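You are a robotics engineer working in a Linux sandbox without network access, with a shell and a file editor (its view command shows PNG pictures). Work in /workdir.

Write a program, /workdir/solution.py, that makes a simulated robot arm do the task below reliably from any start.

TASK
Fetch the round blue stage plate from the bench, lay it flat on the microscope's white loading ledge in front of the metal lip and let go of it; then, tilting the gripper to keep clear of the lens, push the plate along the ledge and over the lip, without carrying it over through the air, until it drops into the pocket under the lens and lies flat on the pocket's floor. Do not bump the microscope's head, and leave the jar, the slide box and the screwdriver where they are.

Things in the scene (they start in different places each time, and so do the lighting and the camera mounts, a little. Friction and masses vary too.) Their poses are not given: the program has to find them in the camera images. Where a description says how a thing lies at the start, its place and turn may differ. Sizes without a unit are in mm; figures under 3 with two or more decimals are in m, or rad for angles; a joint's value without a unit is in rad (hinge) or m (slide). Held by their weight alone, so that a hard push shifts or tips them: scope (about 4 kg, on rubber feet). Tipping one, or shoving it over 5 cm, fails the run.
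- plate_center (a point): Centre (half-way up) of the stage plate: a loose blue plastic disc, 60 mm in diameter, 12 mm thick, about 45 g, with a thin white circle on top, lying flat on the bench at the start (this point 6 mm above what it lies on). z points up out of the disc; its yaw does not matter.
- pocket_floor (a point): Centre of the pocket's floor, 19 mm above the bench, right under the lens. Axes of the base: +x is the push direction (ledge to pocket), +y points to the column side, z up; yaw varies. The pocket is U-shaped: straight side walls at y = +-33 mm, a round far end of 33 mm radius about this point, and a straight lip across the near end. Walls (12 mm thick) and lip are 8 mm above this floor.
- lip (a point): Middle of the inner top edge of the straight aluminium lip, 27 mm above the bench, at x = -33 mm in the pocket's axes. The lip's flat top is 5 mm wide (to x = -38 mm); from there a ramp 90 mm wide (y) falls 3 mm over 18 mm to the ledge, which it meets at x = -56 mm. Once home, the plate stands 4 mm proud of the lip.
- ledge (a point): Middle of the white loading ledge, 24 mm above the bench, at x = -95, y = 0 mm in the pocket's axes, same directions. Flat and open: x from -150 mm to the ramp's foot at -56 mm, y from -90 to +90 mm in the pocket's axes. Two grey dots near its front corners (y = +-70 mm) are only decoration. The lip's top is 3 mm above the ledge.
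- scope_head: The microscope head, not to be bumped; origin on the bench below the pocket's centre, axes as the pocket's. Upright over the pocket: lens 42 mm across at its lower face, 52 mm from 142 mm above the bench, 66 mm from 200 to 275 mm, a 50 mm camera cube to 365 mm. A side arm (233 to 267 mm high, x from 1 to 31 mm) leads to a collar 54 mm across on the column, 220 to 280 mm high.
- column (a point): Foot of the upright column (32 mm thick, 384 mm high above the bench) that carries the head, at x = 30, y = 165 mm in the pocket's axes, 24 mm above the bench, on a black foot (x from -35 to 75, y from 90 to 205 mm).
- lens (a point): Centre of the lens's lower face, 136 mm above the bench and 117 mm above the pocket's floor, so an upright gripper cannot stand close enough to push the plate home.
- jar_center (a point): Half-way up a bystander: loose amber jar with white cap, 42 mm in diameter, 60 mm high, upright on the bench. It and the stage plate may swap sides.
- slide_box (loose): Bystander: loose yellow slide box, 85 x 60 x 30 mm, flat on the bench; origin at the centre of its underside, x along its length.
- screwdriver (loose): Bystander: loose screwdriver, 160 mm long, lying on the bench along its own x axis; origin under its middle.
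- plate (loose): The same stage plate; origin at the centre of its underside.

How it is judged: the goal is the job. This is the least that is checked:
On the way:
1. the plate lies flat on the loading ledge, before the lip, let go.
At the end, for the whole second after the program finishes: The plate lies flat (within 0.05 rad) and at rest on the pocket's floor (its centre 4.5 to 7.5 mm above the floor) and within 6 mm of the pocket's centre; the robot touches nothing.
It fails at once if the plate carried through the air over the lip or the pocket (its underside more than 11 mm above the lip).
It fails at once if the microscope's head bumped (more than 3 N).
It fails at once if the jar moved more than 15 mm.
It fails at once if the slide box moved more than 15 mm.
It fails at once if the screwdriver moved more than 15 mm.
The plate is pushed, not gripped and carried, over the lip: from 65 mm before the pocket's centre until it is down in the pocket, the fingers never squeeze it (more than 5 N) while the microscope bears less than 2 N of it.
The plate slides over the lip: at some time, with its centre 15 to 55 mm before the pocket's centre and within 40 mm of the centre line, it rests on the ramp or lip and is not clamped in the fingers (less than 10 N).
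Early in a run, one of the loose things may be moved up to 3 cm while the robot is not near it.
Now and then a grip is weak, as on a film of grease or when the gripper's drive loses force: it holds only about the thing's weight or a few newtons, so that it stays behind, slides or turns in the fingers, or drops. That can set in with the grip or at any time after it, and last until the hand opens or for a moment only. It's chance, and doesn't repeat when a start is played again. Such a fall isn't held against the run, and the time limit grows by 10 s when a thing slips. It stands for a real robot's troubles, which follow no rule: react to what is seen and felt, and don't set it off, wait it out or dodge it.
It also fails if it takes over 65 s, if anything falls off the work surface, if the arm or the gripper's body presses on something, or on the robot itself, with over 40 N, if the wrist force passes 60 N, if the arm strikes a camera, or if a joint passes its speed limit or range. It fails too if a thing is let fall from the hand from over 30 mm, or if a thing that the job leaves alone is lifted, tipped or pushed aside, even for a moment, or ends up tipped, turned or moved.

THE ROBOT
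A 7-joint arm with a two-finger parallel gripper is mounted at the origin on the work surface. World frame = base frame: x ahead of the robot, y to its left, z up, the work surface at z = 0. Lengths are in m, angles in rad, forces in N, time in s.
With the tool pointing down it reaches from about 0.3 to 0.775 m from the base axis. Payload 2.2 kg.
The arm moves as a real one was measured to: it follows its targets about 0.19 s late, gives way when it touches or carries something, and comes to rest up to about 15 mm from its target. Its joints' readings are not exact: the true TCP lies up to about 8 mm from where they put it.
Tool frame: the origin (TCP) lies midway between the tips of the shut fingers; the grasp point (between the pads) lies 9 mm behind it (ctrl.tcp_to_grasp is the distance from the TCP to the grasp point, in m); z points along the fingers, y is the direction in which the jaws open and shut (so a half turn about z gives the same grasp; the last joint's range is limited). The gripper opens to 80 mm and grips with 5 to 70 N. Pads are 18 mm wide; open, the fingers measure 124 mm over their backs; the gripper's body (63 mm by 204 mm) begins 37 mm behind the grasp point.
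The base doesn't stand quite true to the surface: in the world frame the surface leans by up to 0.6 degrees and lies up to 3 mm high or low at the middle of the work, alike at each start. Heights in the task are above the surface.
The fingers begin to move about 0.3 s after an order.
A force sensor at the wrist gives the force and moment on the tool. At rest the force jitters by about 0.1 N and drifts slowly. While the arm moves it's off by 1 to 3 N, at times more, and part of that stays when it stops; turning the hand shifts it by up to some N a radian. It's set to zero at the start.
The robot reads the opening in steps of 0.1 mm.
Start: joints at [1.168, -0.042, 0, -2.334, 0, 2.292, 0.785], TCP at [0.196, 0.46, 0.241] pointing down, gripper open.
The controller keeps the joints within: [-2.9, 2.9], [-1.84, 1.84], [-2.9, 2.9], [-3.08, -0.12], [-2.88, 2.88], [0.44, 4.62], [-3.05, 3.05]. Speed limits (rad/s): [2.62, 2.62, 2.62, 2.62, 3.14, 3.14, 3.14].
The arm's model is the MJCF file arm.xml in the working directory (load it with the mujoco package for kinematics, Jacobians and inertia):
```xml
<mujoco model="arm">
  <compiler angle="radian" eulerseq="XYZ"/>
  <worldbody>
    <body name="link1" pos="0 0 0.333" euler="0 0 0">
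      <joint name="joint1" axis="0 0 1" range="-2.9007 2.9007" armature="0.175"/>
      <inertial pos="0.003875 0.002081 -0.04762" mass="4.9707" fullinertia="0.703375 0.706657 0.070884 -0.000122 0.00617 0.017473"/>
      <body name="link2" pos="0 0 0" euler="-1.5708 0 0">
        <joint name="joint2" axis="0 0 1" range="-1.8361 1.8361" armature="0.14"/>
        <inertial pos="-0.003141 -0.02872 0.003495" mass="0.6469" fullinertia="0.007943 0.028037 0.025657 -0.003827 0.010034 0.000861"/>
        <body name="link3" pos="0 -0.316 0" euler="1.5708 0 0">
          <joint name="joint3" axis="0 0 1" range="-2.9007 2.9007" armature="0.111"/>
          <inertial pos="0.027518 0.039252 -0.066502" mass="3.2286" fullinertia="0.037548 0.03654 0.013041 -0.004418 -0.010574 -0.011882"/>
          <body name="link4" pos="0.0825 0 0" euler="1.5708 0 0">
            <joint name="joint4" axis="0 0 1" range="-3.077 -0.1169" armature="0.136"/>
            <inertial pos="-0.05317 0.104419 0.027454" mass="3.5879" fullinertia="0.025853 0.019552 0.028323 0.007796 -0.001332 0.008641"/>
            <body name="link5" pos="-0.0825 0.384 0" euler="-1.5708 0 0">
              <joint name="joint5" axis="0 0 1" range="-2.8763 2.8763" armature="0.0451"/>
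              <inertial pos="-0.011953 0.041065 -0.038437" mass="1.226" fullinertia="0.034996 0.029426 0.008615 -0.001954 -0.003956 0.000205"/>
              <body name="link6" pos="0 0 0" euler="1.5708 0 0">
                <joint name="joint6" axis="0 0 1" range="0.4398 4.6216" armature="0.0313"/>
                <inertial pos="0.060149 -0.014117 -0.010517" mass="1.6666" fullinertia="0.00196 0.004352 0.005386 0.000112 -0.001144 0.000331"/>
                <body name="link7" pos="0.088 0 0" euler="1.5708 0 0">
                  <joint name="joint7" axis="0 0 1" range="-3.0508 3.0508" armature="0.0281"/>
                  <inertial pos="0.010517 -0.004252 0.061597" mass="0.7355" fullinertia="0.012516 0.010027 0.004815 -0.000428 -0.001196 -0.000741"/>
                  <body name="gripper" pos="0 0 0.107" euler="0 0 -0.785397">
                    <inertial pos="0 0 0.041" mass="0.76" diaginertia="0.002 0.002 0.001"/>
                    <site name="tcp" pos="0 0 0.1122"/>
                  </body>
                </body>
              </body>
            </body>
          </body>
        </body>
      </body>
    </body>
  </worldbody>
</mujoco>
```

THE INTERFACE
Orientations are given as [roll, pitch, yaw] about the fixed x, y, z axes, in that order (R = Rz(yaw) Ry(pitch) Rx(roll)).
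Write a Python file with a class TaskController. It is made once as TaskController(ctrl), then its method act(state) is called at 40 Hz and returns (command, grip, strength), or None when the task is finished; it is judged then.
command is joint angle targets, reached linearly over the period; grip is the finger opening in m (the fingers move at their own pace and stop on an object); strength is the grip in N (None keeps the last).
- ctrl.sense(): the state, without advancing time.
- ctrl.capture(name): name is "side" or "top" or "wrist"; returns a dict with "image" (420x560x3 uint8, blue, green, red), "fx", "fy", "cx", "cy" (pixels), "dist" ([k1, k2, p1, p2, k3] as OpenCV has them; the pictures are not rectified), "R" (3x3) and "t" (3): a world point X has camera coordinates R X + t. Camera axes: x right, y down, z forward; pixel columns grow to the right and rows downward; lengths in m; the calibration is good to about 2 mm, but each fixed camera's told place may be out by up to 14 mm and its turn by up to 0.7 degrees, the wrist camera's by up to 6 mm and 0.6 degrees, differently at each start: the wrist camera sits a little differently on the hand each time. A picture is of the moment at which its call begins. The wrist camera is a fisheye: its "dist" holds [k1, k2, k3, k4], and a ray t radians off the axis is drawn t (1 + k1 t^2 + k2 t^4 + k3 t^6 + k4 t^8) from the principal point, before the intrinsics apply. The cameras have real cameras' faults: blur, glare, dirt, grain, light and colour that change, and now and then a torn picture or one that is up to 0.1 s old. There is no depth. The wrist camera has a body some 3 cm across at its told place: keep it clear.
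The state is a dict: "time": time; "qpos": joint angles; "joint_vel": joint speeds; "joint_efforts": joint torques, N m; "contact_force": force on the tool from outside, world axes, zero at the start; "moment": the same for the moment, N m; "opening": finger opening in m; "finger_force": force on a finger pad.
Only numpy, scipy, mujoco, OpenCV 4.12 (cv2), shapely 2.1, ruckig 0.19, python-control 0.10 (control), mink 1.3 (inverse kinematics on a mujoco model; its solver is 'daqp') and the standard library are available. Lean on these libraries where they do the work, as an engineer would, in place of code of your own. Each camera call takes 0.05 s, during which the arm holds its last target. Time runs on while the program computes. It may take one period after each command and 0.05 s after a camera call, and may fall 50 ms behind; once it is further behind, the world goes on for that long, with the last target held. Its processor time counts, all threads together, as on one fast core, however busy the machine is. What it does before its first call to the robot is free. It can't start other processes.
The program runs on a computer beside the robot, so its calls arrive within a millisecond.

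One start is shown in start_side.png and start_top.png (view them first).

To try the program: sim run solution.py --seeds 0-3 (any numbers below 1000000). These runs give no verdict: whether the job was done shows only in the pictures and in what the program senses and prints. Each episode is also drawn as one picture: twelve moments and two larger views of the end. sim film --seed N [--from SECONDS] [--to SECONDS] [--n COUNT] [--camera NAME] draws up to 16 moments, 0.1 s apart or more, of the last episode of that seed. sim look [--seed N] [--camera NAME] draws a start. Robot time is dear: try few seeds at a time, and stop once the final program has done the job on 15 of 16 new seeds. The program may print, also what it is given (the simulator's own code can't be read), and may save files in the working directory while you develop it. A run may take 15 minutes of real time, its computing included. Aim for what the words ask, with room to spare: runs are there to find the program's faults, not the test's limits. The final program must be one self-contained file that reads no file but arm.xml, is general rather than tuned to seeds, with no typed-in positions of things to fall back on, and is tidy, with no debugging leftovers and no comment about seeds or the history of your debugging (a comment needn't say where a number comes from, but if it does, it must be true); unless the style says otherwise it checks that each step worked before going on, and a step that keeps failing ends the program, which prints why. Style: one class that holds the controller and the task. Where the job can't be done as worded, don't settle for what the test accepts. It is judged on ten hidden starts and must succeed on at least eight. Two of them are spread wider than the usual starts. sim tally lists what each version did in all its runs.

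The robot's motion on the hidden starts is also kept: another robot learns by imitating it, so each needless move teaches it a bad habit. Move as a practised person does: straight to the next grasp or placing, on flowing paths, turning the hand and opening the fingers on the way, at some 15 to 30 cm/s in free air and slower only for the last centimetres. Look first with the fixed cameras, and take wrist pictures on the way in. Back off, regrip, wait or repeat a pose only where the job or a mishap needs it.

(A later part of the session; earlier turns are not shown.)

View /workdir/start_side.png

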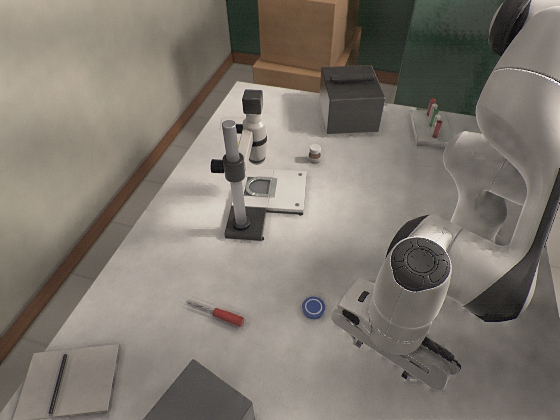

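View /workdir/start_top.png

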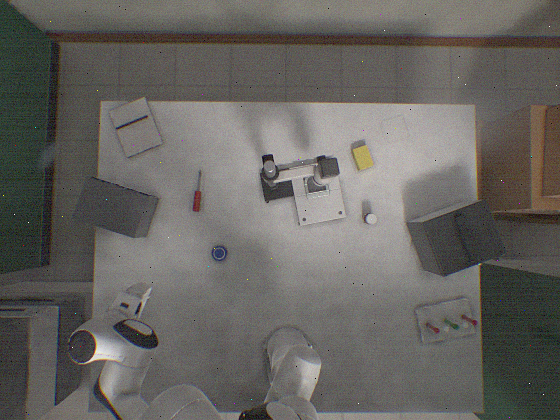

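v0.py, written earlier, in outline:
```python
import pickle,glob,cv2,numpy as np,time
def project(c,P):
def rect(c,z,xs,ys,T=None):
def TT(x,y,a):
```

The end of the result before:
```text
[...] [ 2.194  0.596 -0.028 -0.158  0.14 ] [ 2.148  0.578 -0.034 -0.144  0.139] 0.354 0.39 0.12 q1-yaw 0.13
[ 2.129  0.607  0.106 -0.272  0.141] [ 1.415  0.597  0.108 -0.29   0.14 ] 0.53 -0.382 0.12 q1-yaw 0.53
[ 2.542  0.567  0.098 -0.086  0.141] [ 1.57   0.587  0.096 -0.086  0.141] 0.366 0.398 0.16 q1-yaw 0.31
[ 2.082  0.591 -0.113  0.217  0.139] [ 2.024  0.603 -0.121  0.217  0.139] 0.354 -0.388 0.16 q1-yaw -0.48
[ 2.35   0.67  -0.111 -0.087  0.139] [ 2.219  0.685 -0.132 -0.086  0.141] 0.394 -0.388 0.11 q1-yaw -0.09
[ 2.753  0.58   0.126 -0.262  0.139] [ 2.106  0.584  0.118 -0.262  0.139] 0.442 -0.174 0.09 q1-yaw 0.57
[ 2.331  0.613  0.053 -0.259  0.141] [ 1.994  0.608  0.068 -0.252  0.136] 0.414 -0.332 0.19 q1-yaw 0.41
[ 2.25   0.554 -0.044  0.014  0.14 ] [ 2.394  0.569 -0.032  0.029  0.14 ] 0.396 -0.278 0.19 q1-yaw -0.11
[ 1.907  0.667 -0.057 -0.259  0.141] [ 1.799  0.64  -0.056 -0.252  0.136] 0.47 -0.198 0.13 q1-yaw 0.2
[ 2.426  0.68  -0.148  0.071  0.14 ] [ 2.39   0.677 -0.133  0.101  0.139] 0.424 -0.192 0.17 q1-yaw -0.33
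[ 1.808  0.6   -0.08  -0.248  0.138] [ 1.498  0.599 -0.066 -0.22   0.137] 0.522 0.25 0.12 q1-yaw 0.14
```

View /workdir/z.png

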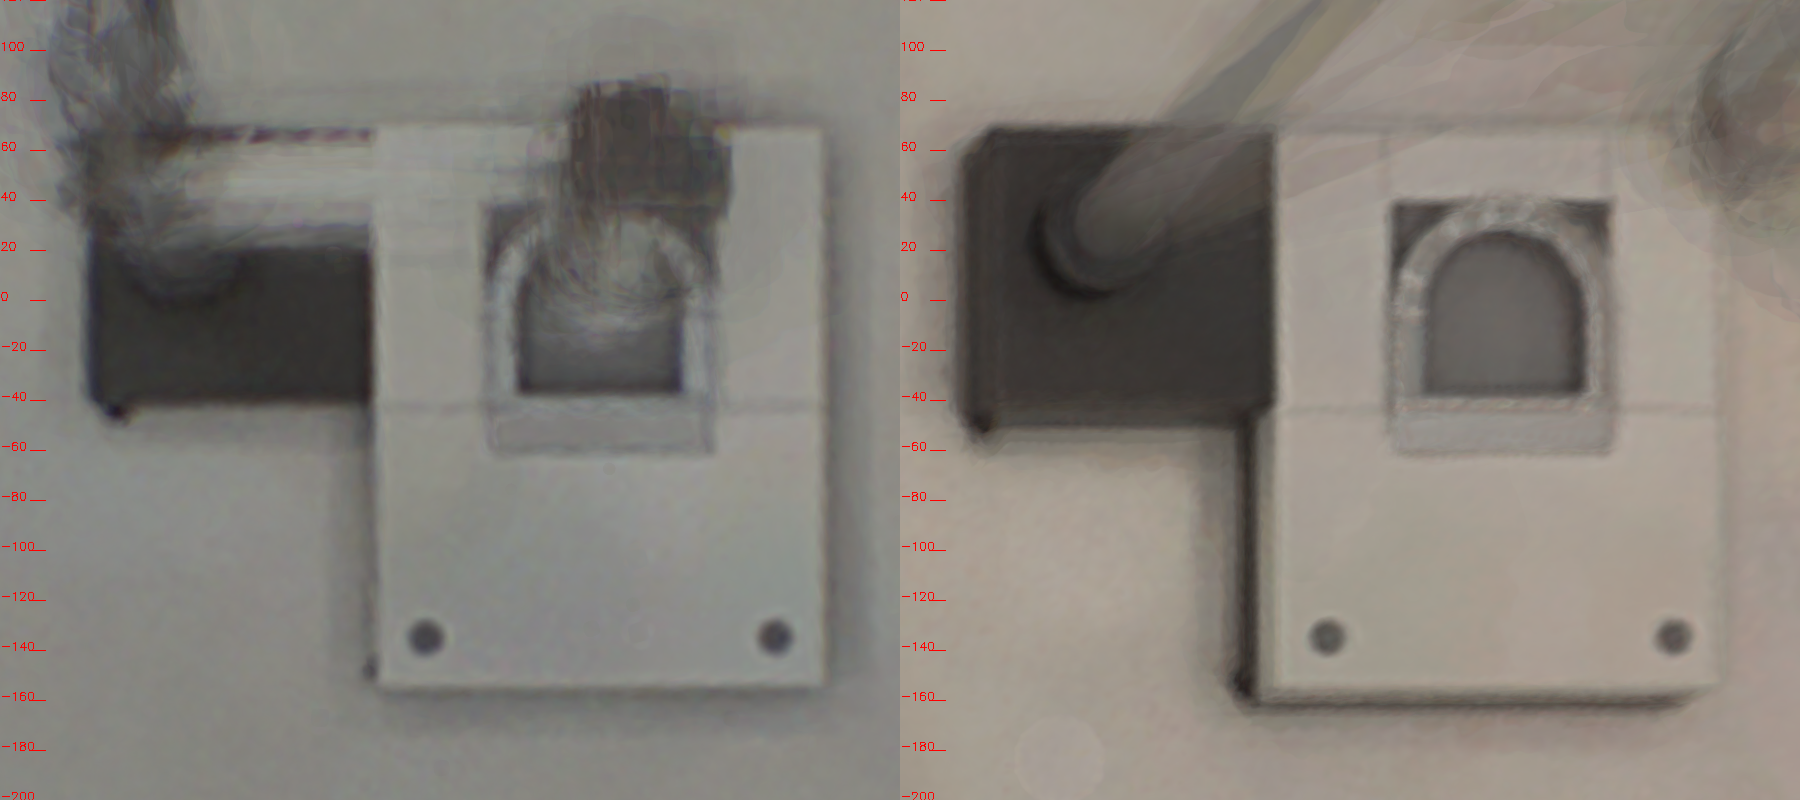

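```bash
cd /workdir; cat > v1.py <<'E'
from v0 import *
o=[]
for cam in ('top','side'):
    xs=np.arange(.9,.0,-.002);ys=np.arange(.8,-.8,-.002)
    m=np.median([rect(pickle.load(open(f,'rb'))[cam][0],0,xs,ys) for f in fs],0).astype('u1')
    m=cv2.resize(m,None,fx=2,fy=2)
    for x in np.arange(.1,.9,.1): cv2.line(m,(0,int((.9-x)*1000)),(1600,int((.9-x)*1000)),(0,0,255));cv2.putText(m,'%.1f'%x,(0,int((.9-x)*1000)),0,.6,(0,255,255))
    for y in np.arange(-.7,.8,.1): cv2.line(m,(int((.8-y)*1000),0),(int((.8-y)*1000),900),(0,0,255));cv2.putText(m,'%.1f'%y,(int((.8-y)*1000),20),0,.6,(0,255,255))
    o.append(m)
cv2.imwrite('z.png',np.vstack(o))
E
python v1.py; cat > k0.py <<'E'
import mujoco,numpy as np
from scipy.spatial.transform import Rotation as Ro
from scipy.optimize import least_squares
np.set_printoptions(precision=2,suppress=True,linewidth=150)
m=mujoco.MjModel.from_xml_path('arm.xml');d=mujoco.MjData(m)
def fk(q):
    d.qpos[:]=q;mujoco.mj_kinematics(m,d);return d.site_xpos[0].copy(),d.site_xmat[0].reshape(3,3).copy()
def RR(yaw,t): return Ro.from_euler('ZY',[yaw,-t]).as_matrix()@np.diag([-1,1,-1])
for (x,y,a) in [(.53,0,0),(.5,0,0),(.68,0,0),(.53,-.15,.3),(.52,-.18,.4),(.53,.15,-.3),(.7,-.15,.3)]:
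  for px,t in((-.1,0),(-.145,.56),(-.03,.56)):
   for q3 in (0,-.5,.5):
    p=np.array([x+px*np.cos(a),y+px*np.sin(a),.03]);R=RR(a,t)
    def f(q):
        P,Q=fk(q);return np.r_[P-p,Ro.from_matrix(Q@R.T).as_rotvec(),q[2]-q3]
    q=least_squares(f,[0,.3,0,-2.5,0,2.8,-2.3]).x;fk(q)
    print((x,y,a),px,t,q,d.xpos[6])
E
python k0.py
```

View /workdir/z.png

```text
(0.53, 0, 0) -0.1 0 [-0.    0.32 -0.   -2.6  -0.    2.92 -2.36] [ 0.34 -0.    0.25]
(0.53, 0, 0) -0.1 0 [ 0.63  0.39 -0.5  -2.56  0.67  2.84 -2.85] [0.35 0.04 0.25]
(0.53, 0, 0) -0.1 0 [-0.63  0.39  0.5  -2.56 -0.67  2.84 -1.86] [ 0.35 -0.04  0.25]
(0.53, 0, 0) -0.145 0.56 [-0.    0.55 -0.   -2.91  0.    4.02 -2.36] [0.19 0.   0.17]
(0.53, 0, 0) -0.145 0.56 [ 0.49  0.62 -0.5  -2.9  -0.26  4.05 -1.98] [ 0.2  -0.03  0.17]
(0.53, 0, 0) -0.145 0.56 [-0.49  0.62  0.5  -2.9   0.26  4.05 -2.73] [0.2  0.03 0.17]
(0.53, 0, 0) -0.03 0.56 [-0.    0.57  0.   -2.61  0.    3.73 -2.36] [0.31 0.   0.17]
(0.53, 0, 0) -0.03 0.56 [ 0.43  0.64 -0.5  -2.58 -0.41  3.78 -1.85] [ 0.32 -0.04  0.17]
(0.53, 0, 0) -0.03 0.56 [-0.43  0.64  0.5  -2.58  0.41  3.78 -2.86] [0.32 0.04 0.17]
(0.5, 0, 0) -0.1 0 [-0.    0.28 -0.   -2.69 -0.    2.97 -2.36] [ 0.31 -0.    0.25]
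(0.5, 0, 0) -0.1 0 [ 0.65  0.34 -0.5  -2.65  0.72  2.89 -2.88] [0.32 0.04 0.25]
(0.5, 0, 0) -0.1 0 [-0.65  0.34  0.5  -2.65 -0.72  2.89 -1.83] [ 0.32 -0.04  0.25]
(0.5, 0, 0) -0.145 0.56 [-0.    0.57 -0.   -2.98 -0.    4.11 -2.36] [0.16 0.   0.17]
(0.5, 0, 0) -0.145 0.56 [ 0.51  0.65 -0.5  -2.97 -0.23  4.14 -1.98] [ 0.17 -0.03  0.17]
(0.5, 0, 0) -0.145 0.56 [-0.51  0.65  0.5  -2.97  0.23  4.14 -2.73] [0.17 0.03 0.17]
(0.5, 0, 0) -0.03 0.56 [-0.    0.55 -0.   -2.69  0.    3.8  -2.36] [0.28 0.   0.17]
(0.5, 0, 0) -0.03 0.56 [ 0.45  0.62 -0.5  -2.67 -0.35  3.84 -1.91] [ 0.29 -0.04  0.17]
(0.5, 0, 0) -0.03 0.56 [-0.45  0.62  0.5  -2.67  0.35  3.84 -2.81] [0.29 0.04 0.17]
(0.68, 0, 0) -0.1 0 [-0.    0.58  0.   -2.08 -0.    2.66 -2.36] [ 0.49 -0.    0.25]
(0.68, 0, 0) -0.1 0 [ 0.53  0.67 -0.5  -2.05  0.59  2.58 -2.75] [0.5  0.03 0.25]
(0.68, 0, 0) -0.1 0 [-0.53  0.67  0.5  -2.05 -0.59  2.58 -1.96] [ 0.5  -0.03  0.25]
(0.68, 0, 0) -0.145 0.56 [-0.    0.59 -0.   -2.51  0.    3.66 -2.36] [0.34 0.   0.17]
(0.68, 0, 0) -0.145 0.56 [ 0.41  0.66 -0.5  -2.47 -0.49  3.71 -1.77] [ 0.36 -0.05  0.18]
(0.68, 0, 0) -0.145 0.56 [-0.41  0.66  0.5  -2.47  0.49  3.71 -2.94] [0.36 0.05 0.18]
(0.68, 0, 0) -0.03 0.56 [ 0.    0.73  0.   -2.13  0.    3.42 -2.36] [0.46 0.   0.17]
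(0.68, 0, 0) -0.03 0.56 [ 0.29  0.83 -0.5  -1.94 -1.16  3.51 -1.09] [ 0.51 -0.08  0.2 ]
(0.68, 0, 0) -0.03 0.56 [-0.29  0.83  0.5  -1.94  1.16  3.51 -3.63] [0.51 0.08 0.2 ]
(0.53, -0.15, 0.3) -0.1 0 [-0.39  0.39  0.   -2.47 -0.    2.86 -3.05] [ 0.35 -0.15  0.25]
(0.53, -0.15, 0.3) -0.1 0 [ 0.21  0.46 -0.5  -2.44  0.64  2.78 -3.51] [ 0.38 -0.11  0.25]
(0.53, -0.15, 0.3) -0.1 0 [-0.99  0.46  0.5  -2.44 -0.64  2.78 -2.59] [ 0.35 -0.19  0.25]
(0.53, -0.15, 0.3) -0.145 0.56 [-0.87  0.58  0.   -2.56 -1.18  3.7  -2.35] [ 0.21 -0.25  0.17]
(0.53, -0.15, 0.3) -0.145 0.56 [ 0.05  0.39 -0.5  -2.54  1.93  2.58 -4.9 ] [ 0.32 -0.16  0.25]
(0.53, -0.15, 0.3) -0.145 0.56 [-1.37  0.62  0.5  -2.67 -0.79  3.5  -2.85] [ 0.21 -0.21  0.17]
(0.53, -0.15, 0.3) -0.03 0.56 [-0.63  0.65  0.   -2.3  -1.22  3.61 -2.02] [ 0.33 -0.24  0.17]
(0.53, -0.15, 0.3) -0.03 0.56 [ 0.22  0.54 -0.5  -2.3   1.92  2.63 -4.64] [ 0.42 -0.12  0.25]
(0.53, -0.15, 0.3) -0.03 0.56 [-1.06  0.68  0.5  -2.46 -0.58  3.44 -2.78] [ 0.31 -0.18  0.17]
(0.52, -0.18, 0.4) -0.1 0 [-0.47  0.4   0.   -2.44 -0.    2.84 -3.23] [ 0.35 -0.18  0.25]
(0.52, -0.18, 0.4) -0.1 0 [ 0.12  0.48 -0.5  -2.4   0.63  2.76 -3.68] [ 0.37 -0.15  0.25]
(0.52, -0.18, 0.4) -0.1 0 [-1.07  0.48  0.5  -2.4  -0.63  2.76 -2.78] [ 0.34 -0.22  0.25]
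(0.52, -0.18, 0.4) -0.145 0.56 [-0.98  0.65  0.   -2.32 -1.66  3.69 -2.02] [ 0.23 -0.34  0.17]
(0.52, -0.18, 0.4) -0.145 0.56 [-0.09  0.42 -0.5  -2.48  1.71  2.5  -4.89] [ 0.32 -0.21  0.25]
(0.52, -0.18, 0.4) -0.145 0.56 [-1.44  0.75  0.5  -2.2  -2.29  3.44 -1.51] [ 0.26 -0.36  0.18]
(0.52, -0.18, 0.4) -0.03 0.56 [-0.72  0.71 -0.   -2.12 -1.65  3.64 -1.75] [ 0.35 -0.31  0.18]
(0.52, -0.18, 0.4) -0.03 0.56 [ 0.12  0.54 -0.5  -2.29  1.77  2.55 -4.67] [ 0.41 -0.16  0.25]
(0.52, -0.18, 0.4) -0.03 0.56 [-1.22  0.78  0.5  -2.29 -1.35  3.34 -2.27] [ 0.31 -0.26  0.16]
(0.53, 0.15, -0.3) -0.1 0 [ 0.39  0.39 -0.   -2.47 -0.    2.86 -1.66] [0.35 0.15 0.25]
(0.53, 0.15, -0.3) -0.1 0 [ 0.99  0.46 -0.5  -2.44  0.64  2.78 -2.12] [0.35 0.19 0.25]
(0.53, 0.15, -0.3) -0.1 0 [-0.21  0.46  0.5  -2.44 -0.64  2.78 -1.2 ] [0.38 0.11 0.25]
(0.53, 0.15, -0.3) -0.145 0.56 [ 0.87  0.58  0.   -2.56  1.18  3.7  -2.36] [0.21 0.25 0.17]
(0.53, 0.15, -0.3) -0.145 0.56 [ 1.37  0.62 -0.5  -2.67  0.79  3.5  -1.86] [0.21 0.21 0.17]
(0.53, 0.15, -0.3) -0.145 0.56 [-0.05  0.39  0.5  -2.54 -1.93  2.58  0.19] [0.32 0.16 0.25]
(0.53, 0.15, -0.3) -0.03 0.56 [ 0.63  0.65 -0.   -2.3   1.22  3.61 -2.69] [0.33 0.24 0.17]
(0.53, 0.15, -0.3) -0.03 0.56 [ 1.06  0.68 -0.5  -2.46  0.58  3.44 -1.93] [0.31 0.18 0.17]
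(0.53, 0.15, -0.3) -0.03 0.56 [ 0.14  0.75  0.5  -2.24  1.26  3.88 -2.95] [0.35 0.26 0.18]
(0.7, -0.15, 0.3) -0.1 0 [-0.29  0.68  0.   -1.88 -0.    2.56 -2.94] [ 0.52 -0.15  0.25]
(0.7, -0.15, 0.3) -0.1 0 [ 0.19  0.77 -0.5  -1.85  0.57  2.48 -3.3 ] [ 0.53 -0.13  0.25]
(0.7, -0.15, 0.3) -0.1 0 [-0.77  0.77  0.5  -1.85 -0.57  2.48 -2.59] [ 0.52 -0.19  0.25]
(0.7, -0.15, 0.3) -0.145 0.56 [-0.62  0.8  -0.   -1.87 -1.8   3.59 -1.37] [ 0.43 -0.31  0.19]
(0.7, -0.15, 0.3) -0.145 0.56 [ 0.17  0.66 -0.5  -2.1   1.77  2.59 -4.46] [ 0.46 -0.14  0.24]
(0.7, -0.15, 0.3) -0.145 0.56 [-1.07  0.81  0.5  -2.18 -1.    3.29 -2.41] [ 0.37 -0.24  0.16]
(0.7, -0.15, 0.3) -0.03 0.56 [-0.19  0.77 -0.   -1.8   1.32  2.88 -4.09] [ 0.55 -0.11  0.22]
(0.7, -0.15, 0.3) -0.03 0.56 [ 0.23  0.85 -0.5  -1.79  1.62  2.61 -4.14] [ 0.55 -0.11  0.23]
(0.7, -0.15, 0.3) -0.03 0.56 [-0.71  0.85  0.5  -1.93  0.31  3.15 -3.41] [ 0.5  -0.13  0.19]
```

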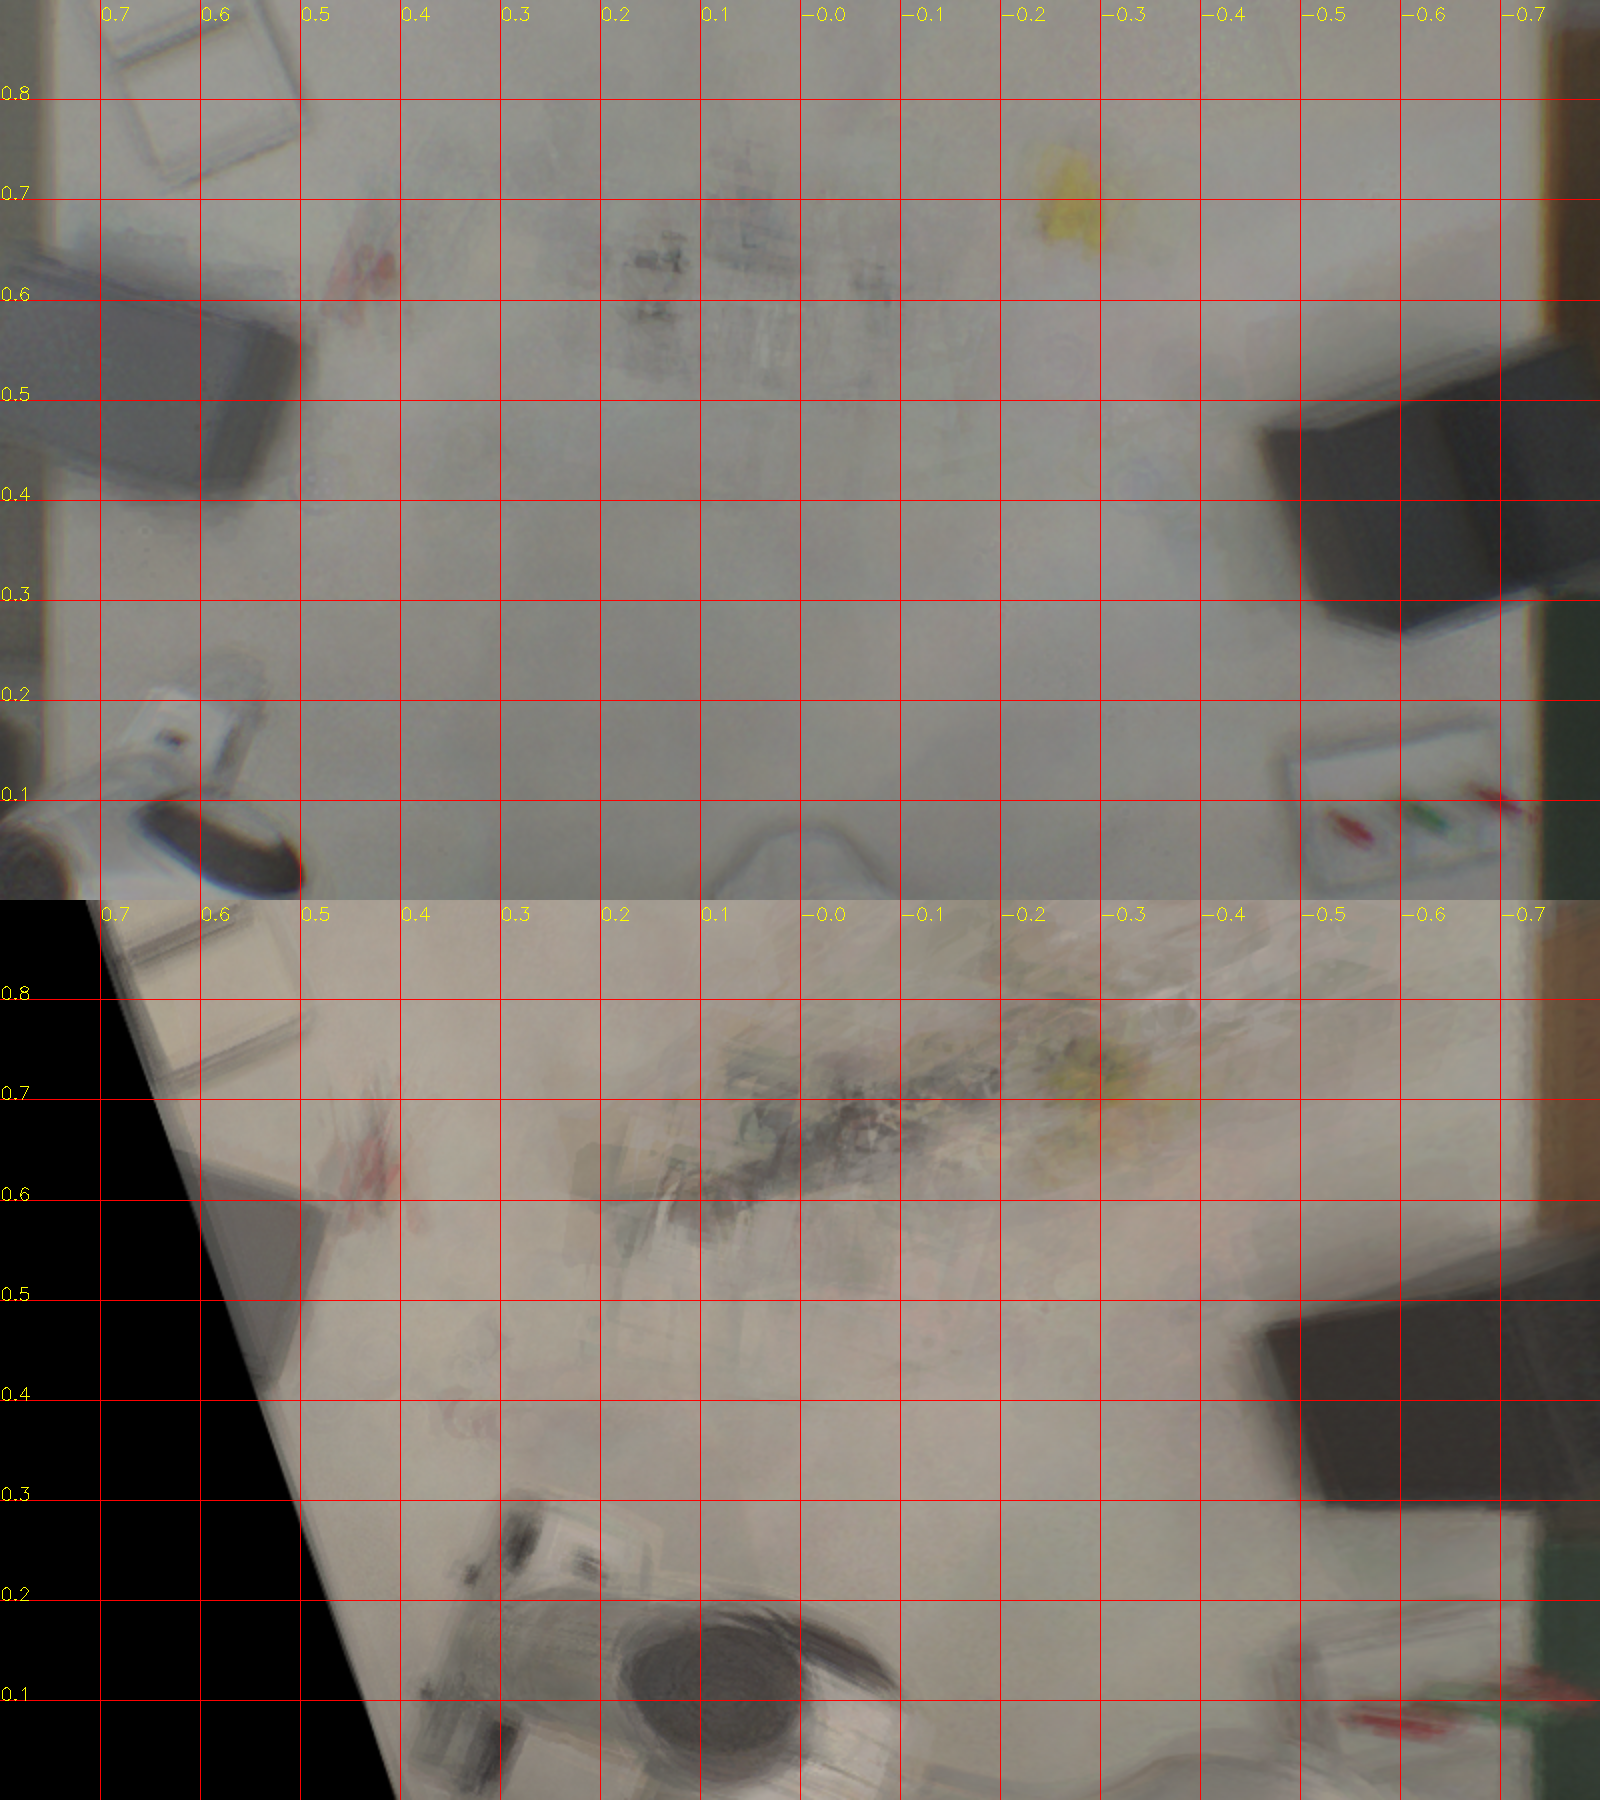

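```bash
cd /workdir; cat > k1.py <<'E'
exec(open('k0.py').read().split('for (x,y,a)')[0])
for (x,y,a) in [(.53,-.15,.3),(.52,-.18,.4),(.53,.15,-.3),(.52,.18,-.4),(.7,-.15,.3),(.72,-.18,.4),(.72,.18,-.4),(.72,0,0)]:
 for q5 in (0,-.6*np.sign(a),-1.1*np.sign(a)):
  q=np.array([0,.3,0,-2.5,q5,2.8,-2.3]);print((x,y,a),q5)
  for px,t in((-.1,0),(-.12,.28),(-.145,.56),(-.03,.56)):
    p=np.array([x+px*np.cos(a),y+px*np.sin(a),.03]);R=RR(a,t)
    def f(q):
        P,Q=fk(q);return np.r_[P-p,Ro.from_matrix(Q@R.T).as_rotvec(),q[4]-q5]
    r=least_squares(f,q);q=r.x;fk(q)
    if t!=.28:print('   ',px,t,q,'elbow',d.xpos[4],round(r.cost,5))
E
python k1.py
```

```text
(0.53, -0.15, 0.3) 0
    -0.1 0 [-0.39  0.39 -0.   -2.47  0.    2.86 -3.05] elbow [ 0.18 -0.07  0.59] 0.0
    -0.145 0.56 [-1.61  0.71  0.87 -2.74 -0.    3.45 -3.58] elbow [ 0.05 -0.25  0.54] 0.0
    -0.03 0.56 [-1.18  0.72  0.73 -2.5   0.    3.42 -3.33] elbow [ 0.15 -0.21  0.53] 0.0
(0.53, -0.15, 0.3) -0.6
    -0.1 0 [-0.96  0.45  0.47 -2.44 -0.6   2.79 -2.61] elbow [ 0.15 -0.14  0.59] 0.0
    -0.145 0.56 [-1.45  0.64  0.61 -2.7  -0.6   3.48 -3.04] elbow [ 0.08 -0.23  0.55] 0.0
    -0.03 0.56 [-1.05  0.68  0.49 -2.45 -0.6   3.44 -2.76] elbow [ 0.16 -0.2   0.53] 0.0
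(0.53, -0.15, 0.3) -1.1
    -0.1 0 [-1.44  0.69  0.91 -2.38 -1.1   2.54 -2.3 ] elbow [ 0.09 -0.23  0.55] 0.0
    -0.145 0.56 [-1.08  0.58  0.2  -2.59 -1.1   3.61 -2.49] elbow [ 0.13 -0.21  0.55] 0.0
    -0.03 0.56 [-0.83  0.66  0.2  -2.35 -1.1   3.52 -2.21] elbow [ 0.19 -0.18  0.53] 0.0
(0.52, -0.18, 0.4) 0
    -0.1 0 [-0.47  0.4  -0.   -2.44  0.    2.84 -3.23] elbow [ 0.18 -0.09  0.59] 0.0
    -0.145 0.56 [-1.74  0.73  0.91 -2.65  0.    3.26 -3.76] elbow [ 0.02 -0.26  0.54] 0.0
    -0.03 0.56 [-1.33  0.75  0.79 -2.46 -0.    3.29 -3.52] elbow [ 0.12 -0.24  0.52] 0.0
(0.52, -0.18, 0.4) -0.6
    -0.1 0 [-1.04  0.47  0.47 -2.4  -0.6   2.77 -2.8 ] elbow [ 0.14 -0.16  0.58] 0.0
    -0.145 0.56 [-1.74  0.74  0.79 -2.62 -0.6   3.24 -3.27] elbow [ 0.01 -0.26  0.53] 0.0
    -0.03 0.56 [-1.33  0.76  0.68 -2.42 -0.6   3.28 -3.  ] elbow [ 0.11 -0.24  0.52] 0.0
(0.52, -0.18, 0.4) -1.1
    -0.1 0 [-1.52  0.71  0.92 -2.34 -1.1   2.52 -2.48] elbow [ 0.08 -0.24  0.54] 0.0
    -0.145 0.56 [-1.79  0.8   0.76 -2.54 -1.1   3.19 -2.85] elbow [-0.   -0.27  0.51] 0.0
    -0.03 0.56 [-1.36  0.81  0.65 -2.34 -1.1   3.24 -2.56] elbow [ 0.11 -0.26  0.5 ] 0.0
(0.53, 0.15, -0.3) 0
    -0.1 0 [ 0.39  0.39 -0.   -2.47 -0.    2.86 -1.66] elbow [0.18 0.07 0.59] 0.0
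    -0.145 0.56 [ 1.61  0.71 -0.87 -2.74 -0.    3.45 -1.13] elbow [0.05 0.25 0.54] 0.0
    -0.03 0.56 [ 1.18  0.72 -0.73 -2.5  -0.    3.42 -1.39] elbow [0.15 0.21 0.53] 0.0
(0.53, 0.15, -0.3) 0.6
    -0.1 0 [ 0.96  0.45 -0.47 -2.44  0.6   2.79 -2.1 ] elbow [0.15 0.14 0.59] 0.0
    -0.145 0.56 [ 1.45  0.64 -0.61 -2.7   0.6   3.48 -1.68] elbow [0.08 0.23 0.55] 0.0
    -0.03 0.56 [ 1.05  0.68 -0.49 -2.45  0.6   3.44 -1.95] elbow [0.16 0.2  0.53] 0.0
(0.53, 0.15, -0.3) 1.1
    -0.1 0 [ 1.44  0.69 -0.91 -2.38  1.1   2.54 -2.42] elbow [0.09 0.23 0.55] 0.0
    -0.145 0.56 [ 1.08  0.58 -0.2  -2.59  1.1   3.61 -2.23] elbow [0.13 0.21 0.55] 0.0
    -0.03 0.56 [ 0.83  0.66 -0.2  -2.35  1.1   3.52 -2.5 ] elbow [0.19 0.18 0.53] 0.0
(0.52, 0.18, -0.4) 0
    -0.1 0 [ 0.47  0.4  -0.   -2.44 -0.    2.84 -1.48] elbow [0.18 0.09 0.59] 0.0
    -0.145 0.56 [ 1.74  0.73 -0.91 -2.65 -0.    3.26 -0.95] elbow [0.02 0.26 0.54] 0.0
    -0.03 0.56 [ 1.33  0.75 -0.79 -2.46  0.    3.29 -1.2 ] elbow [0.12 0.24 0.52] 0.0
(0.52, 0.18, -0.4) 0.6
    -0.1 0 [ 1.04  0.47 -0.47 -2.4   0.6   2.77 -1.91] elbow [0.14 0.16 0.58] 0.0
    -0.145 0.56 [ 1.74  0.74 -0.79 -2.62  0.6   3.24 -1.45] elbow [0.01 0.26 0.53] 0.0
    -0.03 0.56 [ 1.33  0.76 -0.68 -2.42  0.6   3.28 -1.71] elbow [0.11 0.24 0.52] 0.0
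(0.52, 0.18, -0.4) 1.1
    -0.1 0 [ 1.52  0.71 -0.92 -2.34  1.1   2.52 -2.23] elbow [0.08 0.24 0.54] 0.0
    -0.145 0.56 [ 1.79  0.8  -0.76 -2.54  1.1   3.19 -1.86] elbow [-0.    0.27  0.51] 0.0
    -0.03 0.56 [ 1.36  0.81 -0.65 -2.34  1.1   3.24 -2.15] elbow [0.11 0.26 0.5 ] 0.0
(0.7, -0.15, 0.3) 0
    -0.1 0 [-0.29  0.68 -0.   -1.88  0.    2.56 -2.94] elbow [ 0.25 -0.08  0.53] 0.0
    -0.145 0.56 [-1.09  0.78  0.67 -2.28 -0.    3.28 -3.32] elbow [ 0.17 -0.21  0.51] 0.0
    -0.03 0.56 [-0.76  0.87  0.52 -1.94 -0.    3.16 -3.15] elbow [ 0.24 -0.17  0.48] 0.0
(0.7, -0.15, 0.3) -0.6
    -0.1 0 [-0.79  0.78  0.52 -1.85 -0.6   2.47 -2.57] elbow [ 0.22 -0.17  0.51] 0.0
    -0.145 0.56 [-1.1   0.8   0.58 -2.23 -0.6   3.27 -2.79] elbow [ 0.16 -0.22  0.5 ] 0.0
    -0.03 0.56 [-0.88  0.94  0.56 -1.9  -0.6   3.12 -2.66] elbow [ 0.22 -0.2   0.46] 0.0
(0.7, -0.15, 0.3) -1.1
    -0.1 0 [-1.15  1.06  0.97 -1.8  -1.1   2.21 -2.33] elbow [ 0.18 -0.24  0.45] 0.0
    -0.145 0.56 [-1.17  0.85  0.59 -2.15 -1.1   3.21 -2.36] elbow [ 0.15 -0.24  0.49] 0.0
    -0.03 0.56 [-1.04  1.05  0.71 -1.83 -1.1   3.   -2.31] elbow [ 0.2  -0.24  0.44] 0.0
(0.72, -0.18, 0.4) 0
    -0.1 0 [-0.34  0.76 -0.   -1.72 -0.    2.49 -3.09] elbow [ 0.26 -0.09  0.5 ] 0.0
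    -0.145 0.56 [-1.14  0.85  0.69 -2.11 -0.    3.1  -3.47] elbow [ 0.16 -0.23  0.49] 0.0
    -0.03 0.56 [-0.83  0.95  0.56 -1.79  0.    3.01 -3.31] elbow [ 0.23 -0.19  0.46] 0.0
(0.72, -0.18, 0.4) -0.6
    -0.1 0 [-0.81  0.86  0.53 -1.7  -0.6   2.39 -2.74] elbow [ 0.23 -0.18  0.48] 0.0
    -0.145 0.56 [-1.27  0.94  0.74 -2.07 -0.6   3.06 -3.  ] elbow [ 0.14 -0.26  0.47] 0.0
    -0.03 0.56 [-1.    1.06  0.7  -1.75 -0.6   2.95 -2.88] elbow [ 0.21 -0.23  0.43] 0.0
(0.72, -0.18, 0.4) -1.1
    -0.1 0 [-1.14  1.13  0.98 -1.65 -1.1   2.14 -2.52] elbow [ 0.19 -0.25  0.42] 0.0
    -0.145 0.56 [-1.43  1.1   0.88 -2.   -1.1   2.91 -2.66] elbow [ 0.11 -0.29  0.43] 0.0
    -0.03 0.56 [-1.17  1.25  0.91 -1.69 -1.1   2.79 -2.59] elbow [ 0.18 -0.27  0.39] 0.0
(0.72, 0.18, -0.4) 0
    -0.1 0 [ 0.34  0.76 -0.   -1.72 -0.    2.49 -1.62] elbow [0.26 0.09 0.5 ] 0.0
    -0.145 0.56 [ 1.14  0.85 -0.69 -2.11  0.    3.1  -1.24] elbow [0.16 0.23 0.49] 0.0
    -0.03 0.56 [ 0.83  0.95 -0.56 -1.79  0.    3.01 -1.4 ] elbow [0.23 0.19 0.46] 0.0
(0.72, 0.18, -0.4) 0.6
    -0.1 0 [ 0.81  0.86 -0.53 -1.7   0.6   2.39 -1.97] elbow [0.23 0.18 0.48] 0.0
    -0.145 0.56 [ 1.27  0.94 -0.74 -2.07  0.6   3.06 -1.71] elbow [0.14 0.26 0.47] 0.0
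    -0.03 0.56 [ 1.    1.06 -0.7  -1.75  0.6   2.95 -1.84] elbow [0.21 0.23 0.43] 0.0
(0.72, 0.18, -0.4) 1.1
    -0.1 0 [ 1.14  1.13 -0.98 -1.65  1.1   2.14 -2.19] elbow [0.19 0.25 0.42] 0.0
    -0.145 0.56 [ 1.43  1.1  -0.88 -2.    1.1   2.91 -2.05] elbow [0.11 0.29 0.43] 0.0
    -0.03 0.56 [ 1.17  1.25 -0.91 -1.69  1.1   2.79 -2.13] elbow [0.18 0.27 0.39] 0.0
(0.72, 0, 0) 0
    -0.1 0 [ 0.    0.66 -0.   -1.92  0.    2.59 -2.36] elbow [0.26 0.   0.53] 0.0
    -0.145 0.56 [ 0.    0.63 -0.   -2.38  0.    3.57 -2.36] elbow [0.25 0.   0.54] 0.0
    -0.03 0.56 [ 0.    0.79 -0.   -1.98 -0.    3.33 -2.36] elbow [0.28 0.   0.5 ] 0.0
(0.72, 0, 0) -0.0
    -0.1 0 [ 0.    0.66 -0.   -1.92  0.    2.59 -2.36] elbow [0.26 0.   0.53] 0.0
    -0.145 0.56 [ 0.    0.63 -0.   -2.38  0.    3.57 -2.36] elbow [0.25 0.   0.54] 0.0
    -0.03 0.56 [ 0.    0.79 -0.   -1.98 -0.    3.33 -2.36] elbow [0.28 0.   0.5 ] 0.0
(0.72, 0, 0) -0.0
    -0.1 0 [ 0.    0.66 -0.   -1.92  0.    2.59 -2.36] elbow [0.26 0.   0.53] 0.0
    -0.145 0.56 [ 0.    0.63 -0.   -2.38  0.    3.57 -2.36] elbow [0.25 0.   0.54] 0.0
    -0.03 0.56 [ 0.    0.79 -0.   -1.98 -0.    3.33 -2.36] elbow [0.28 0.   0.5 ] 0.0
```

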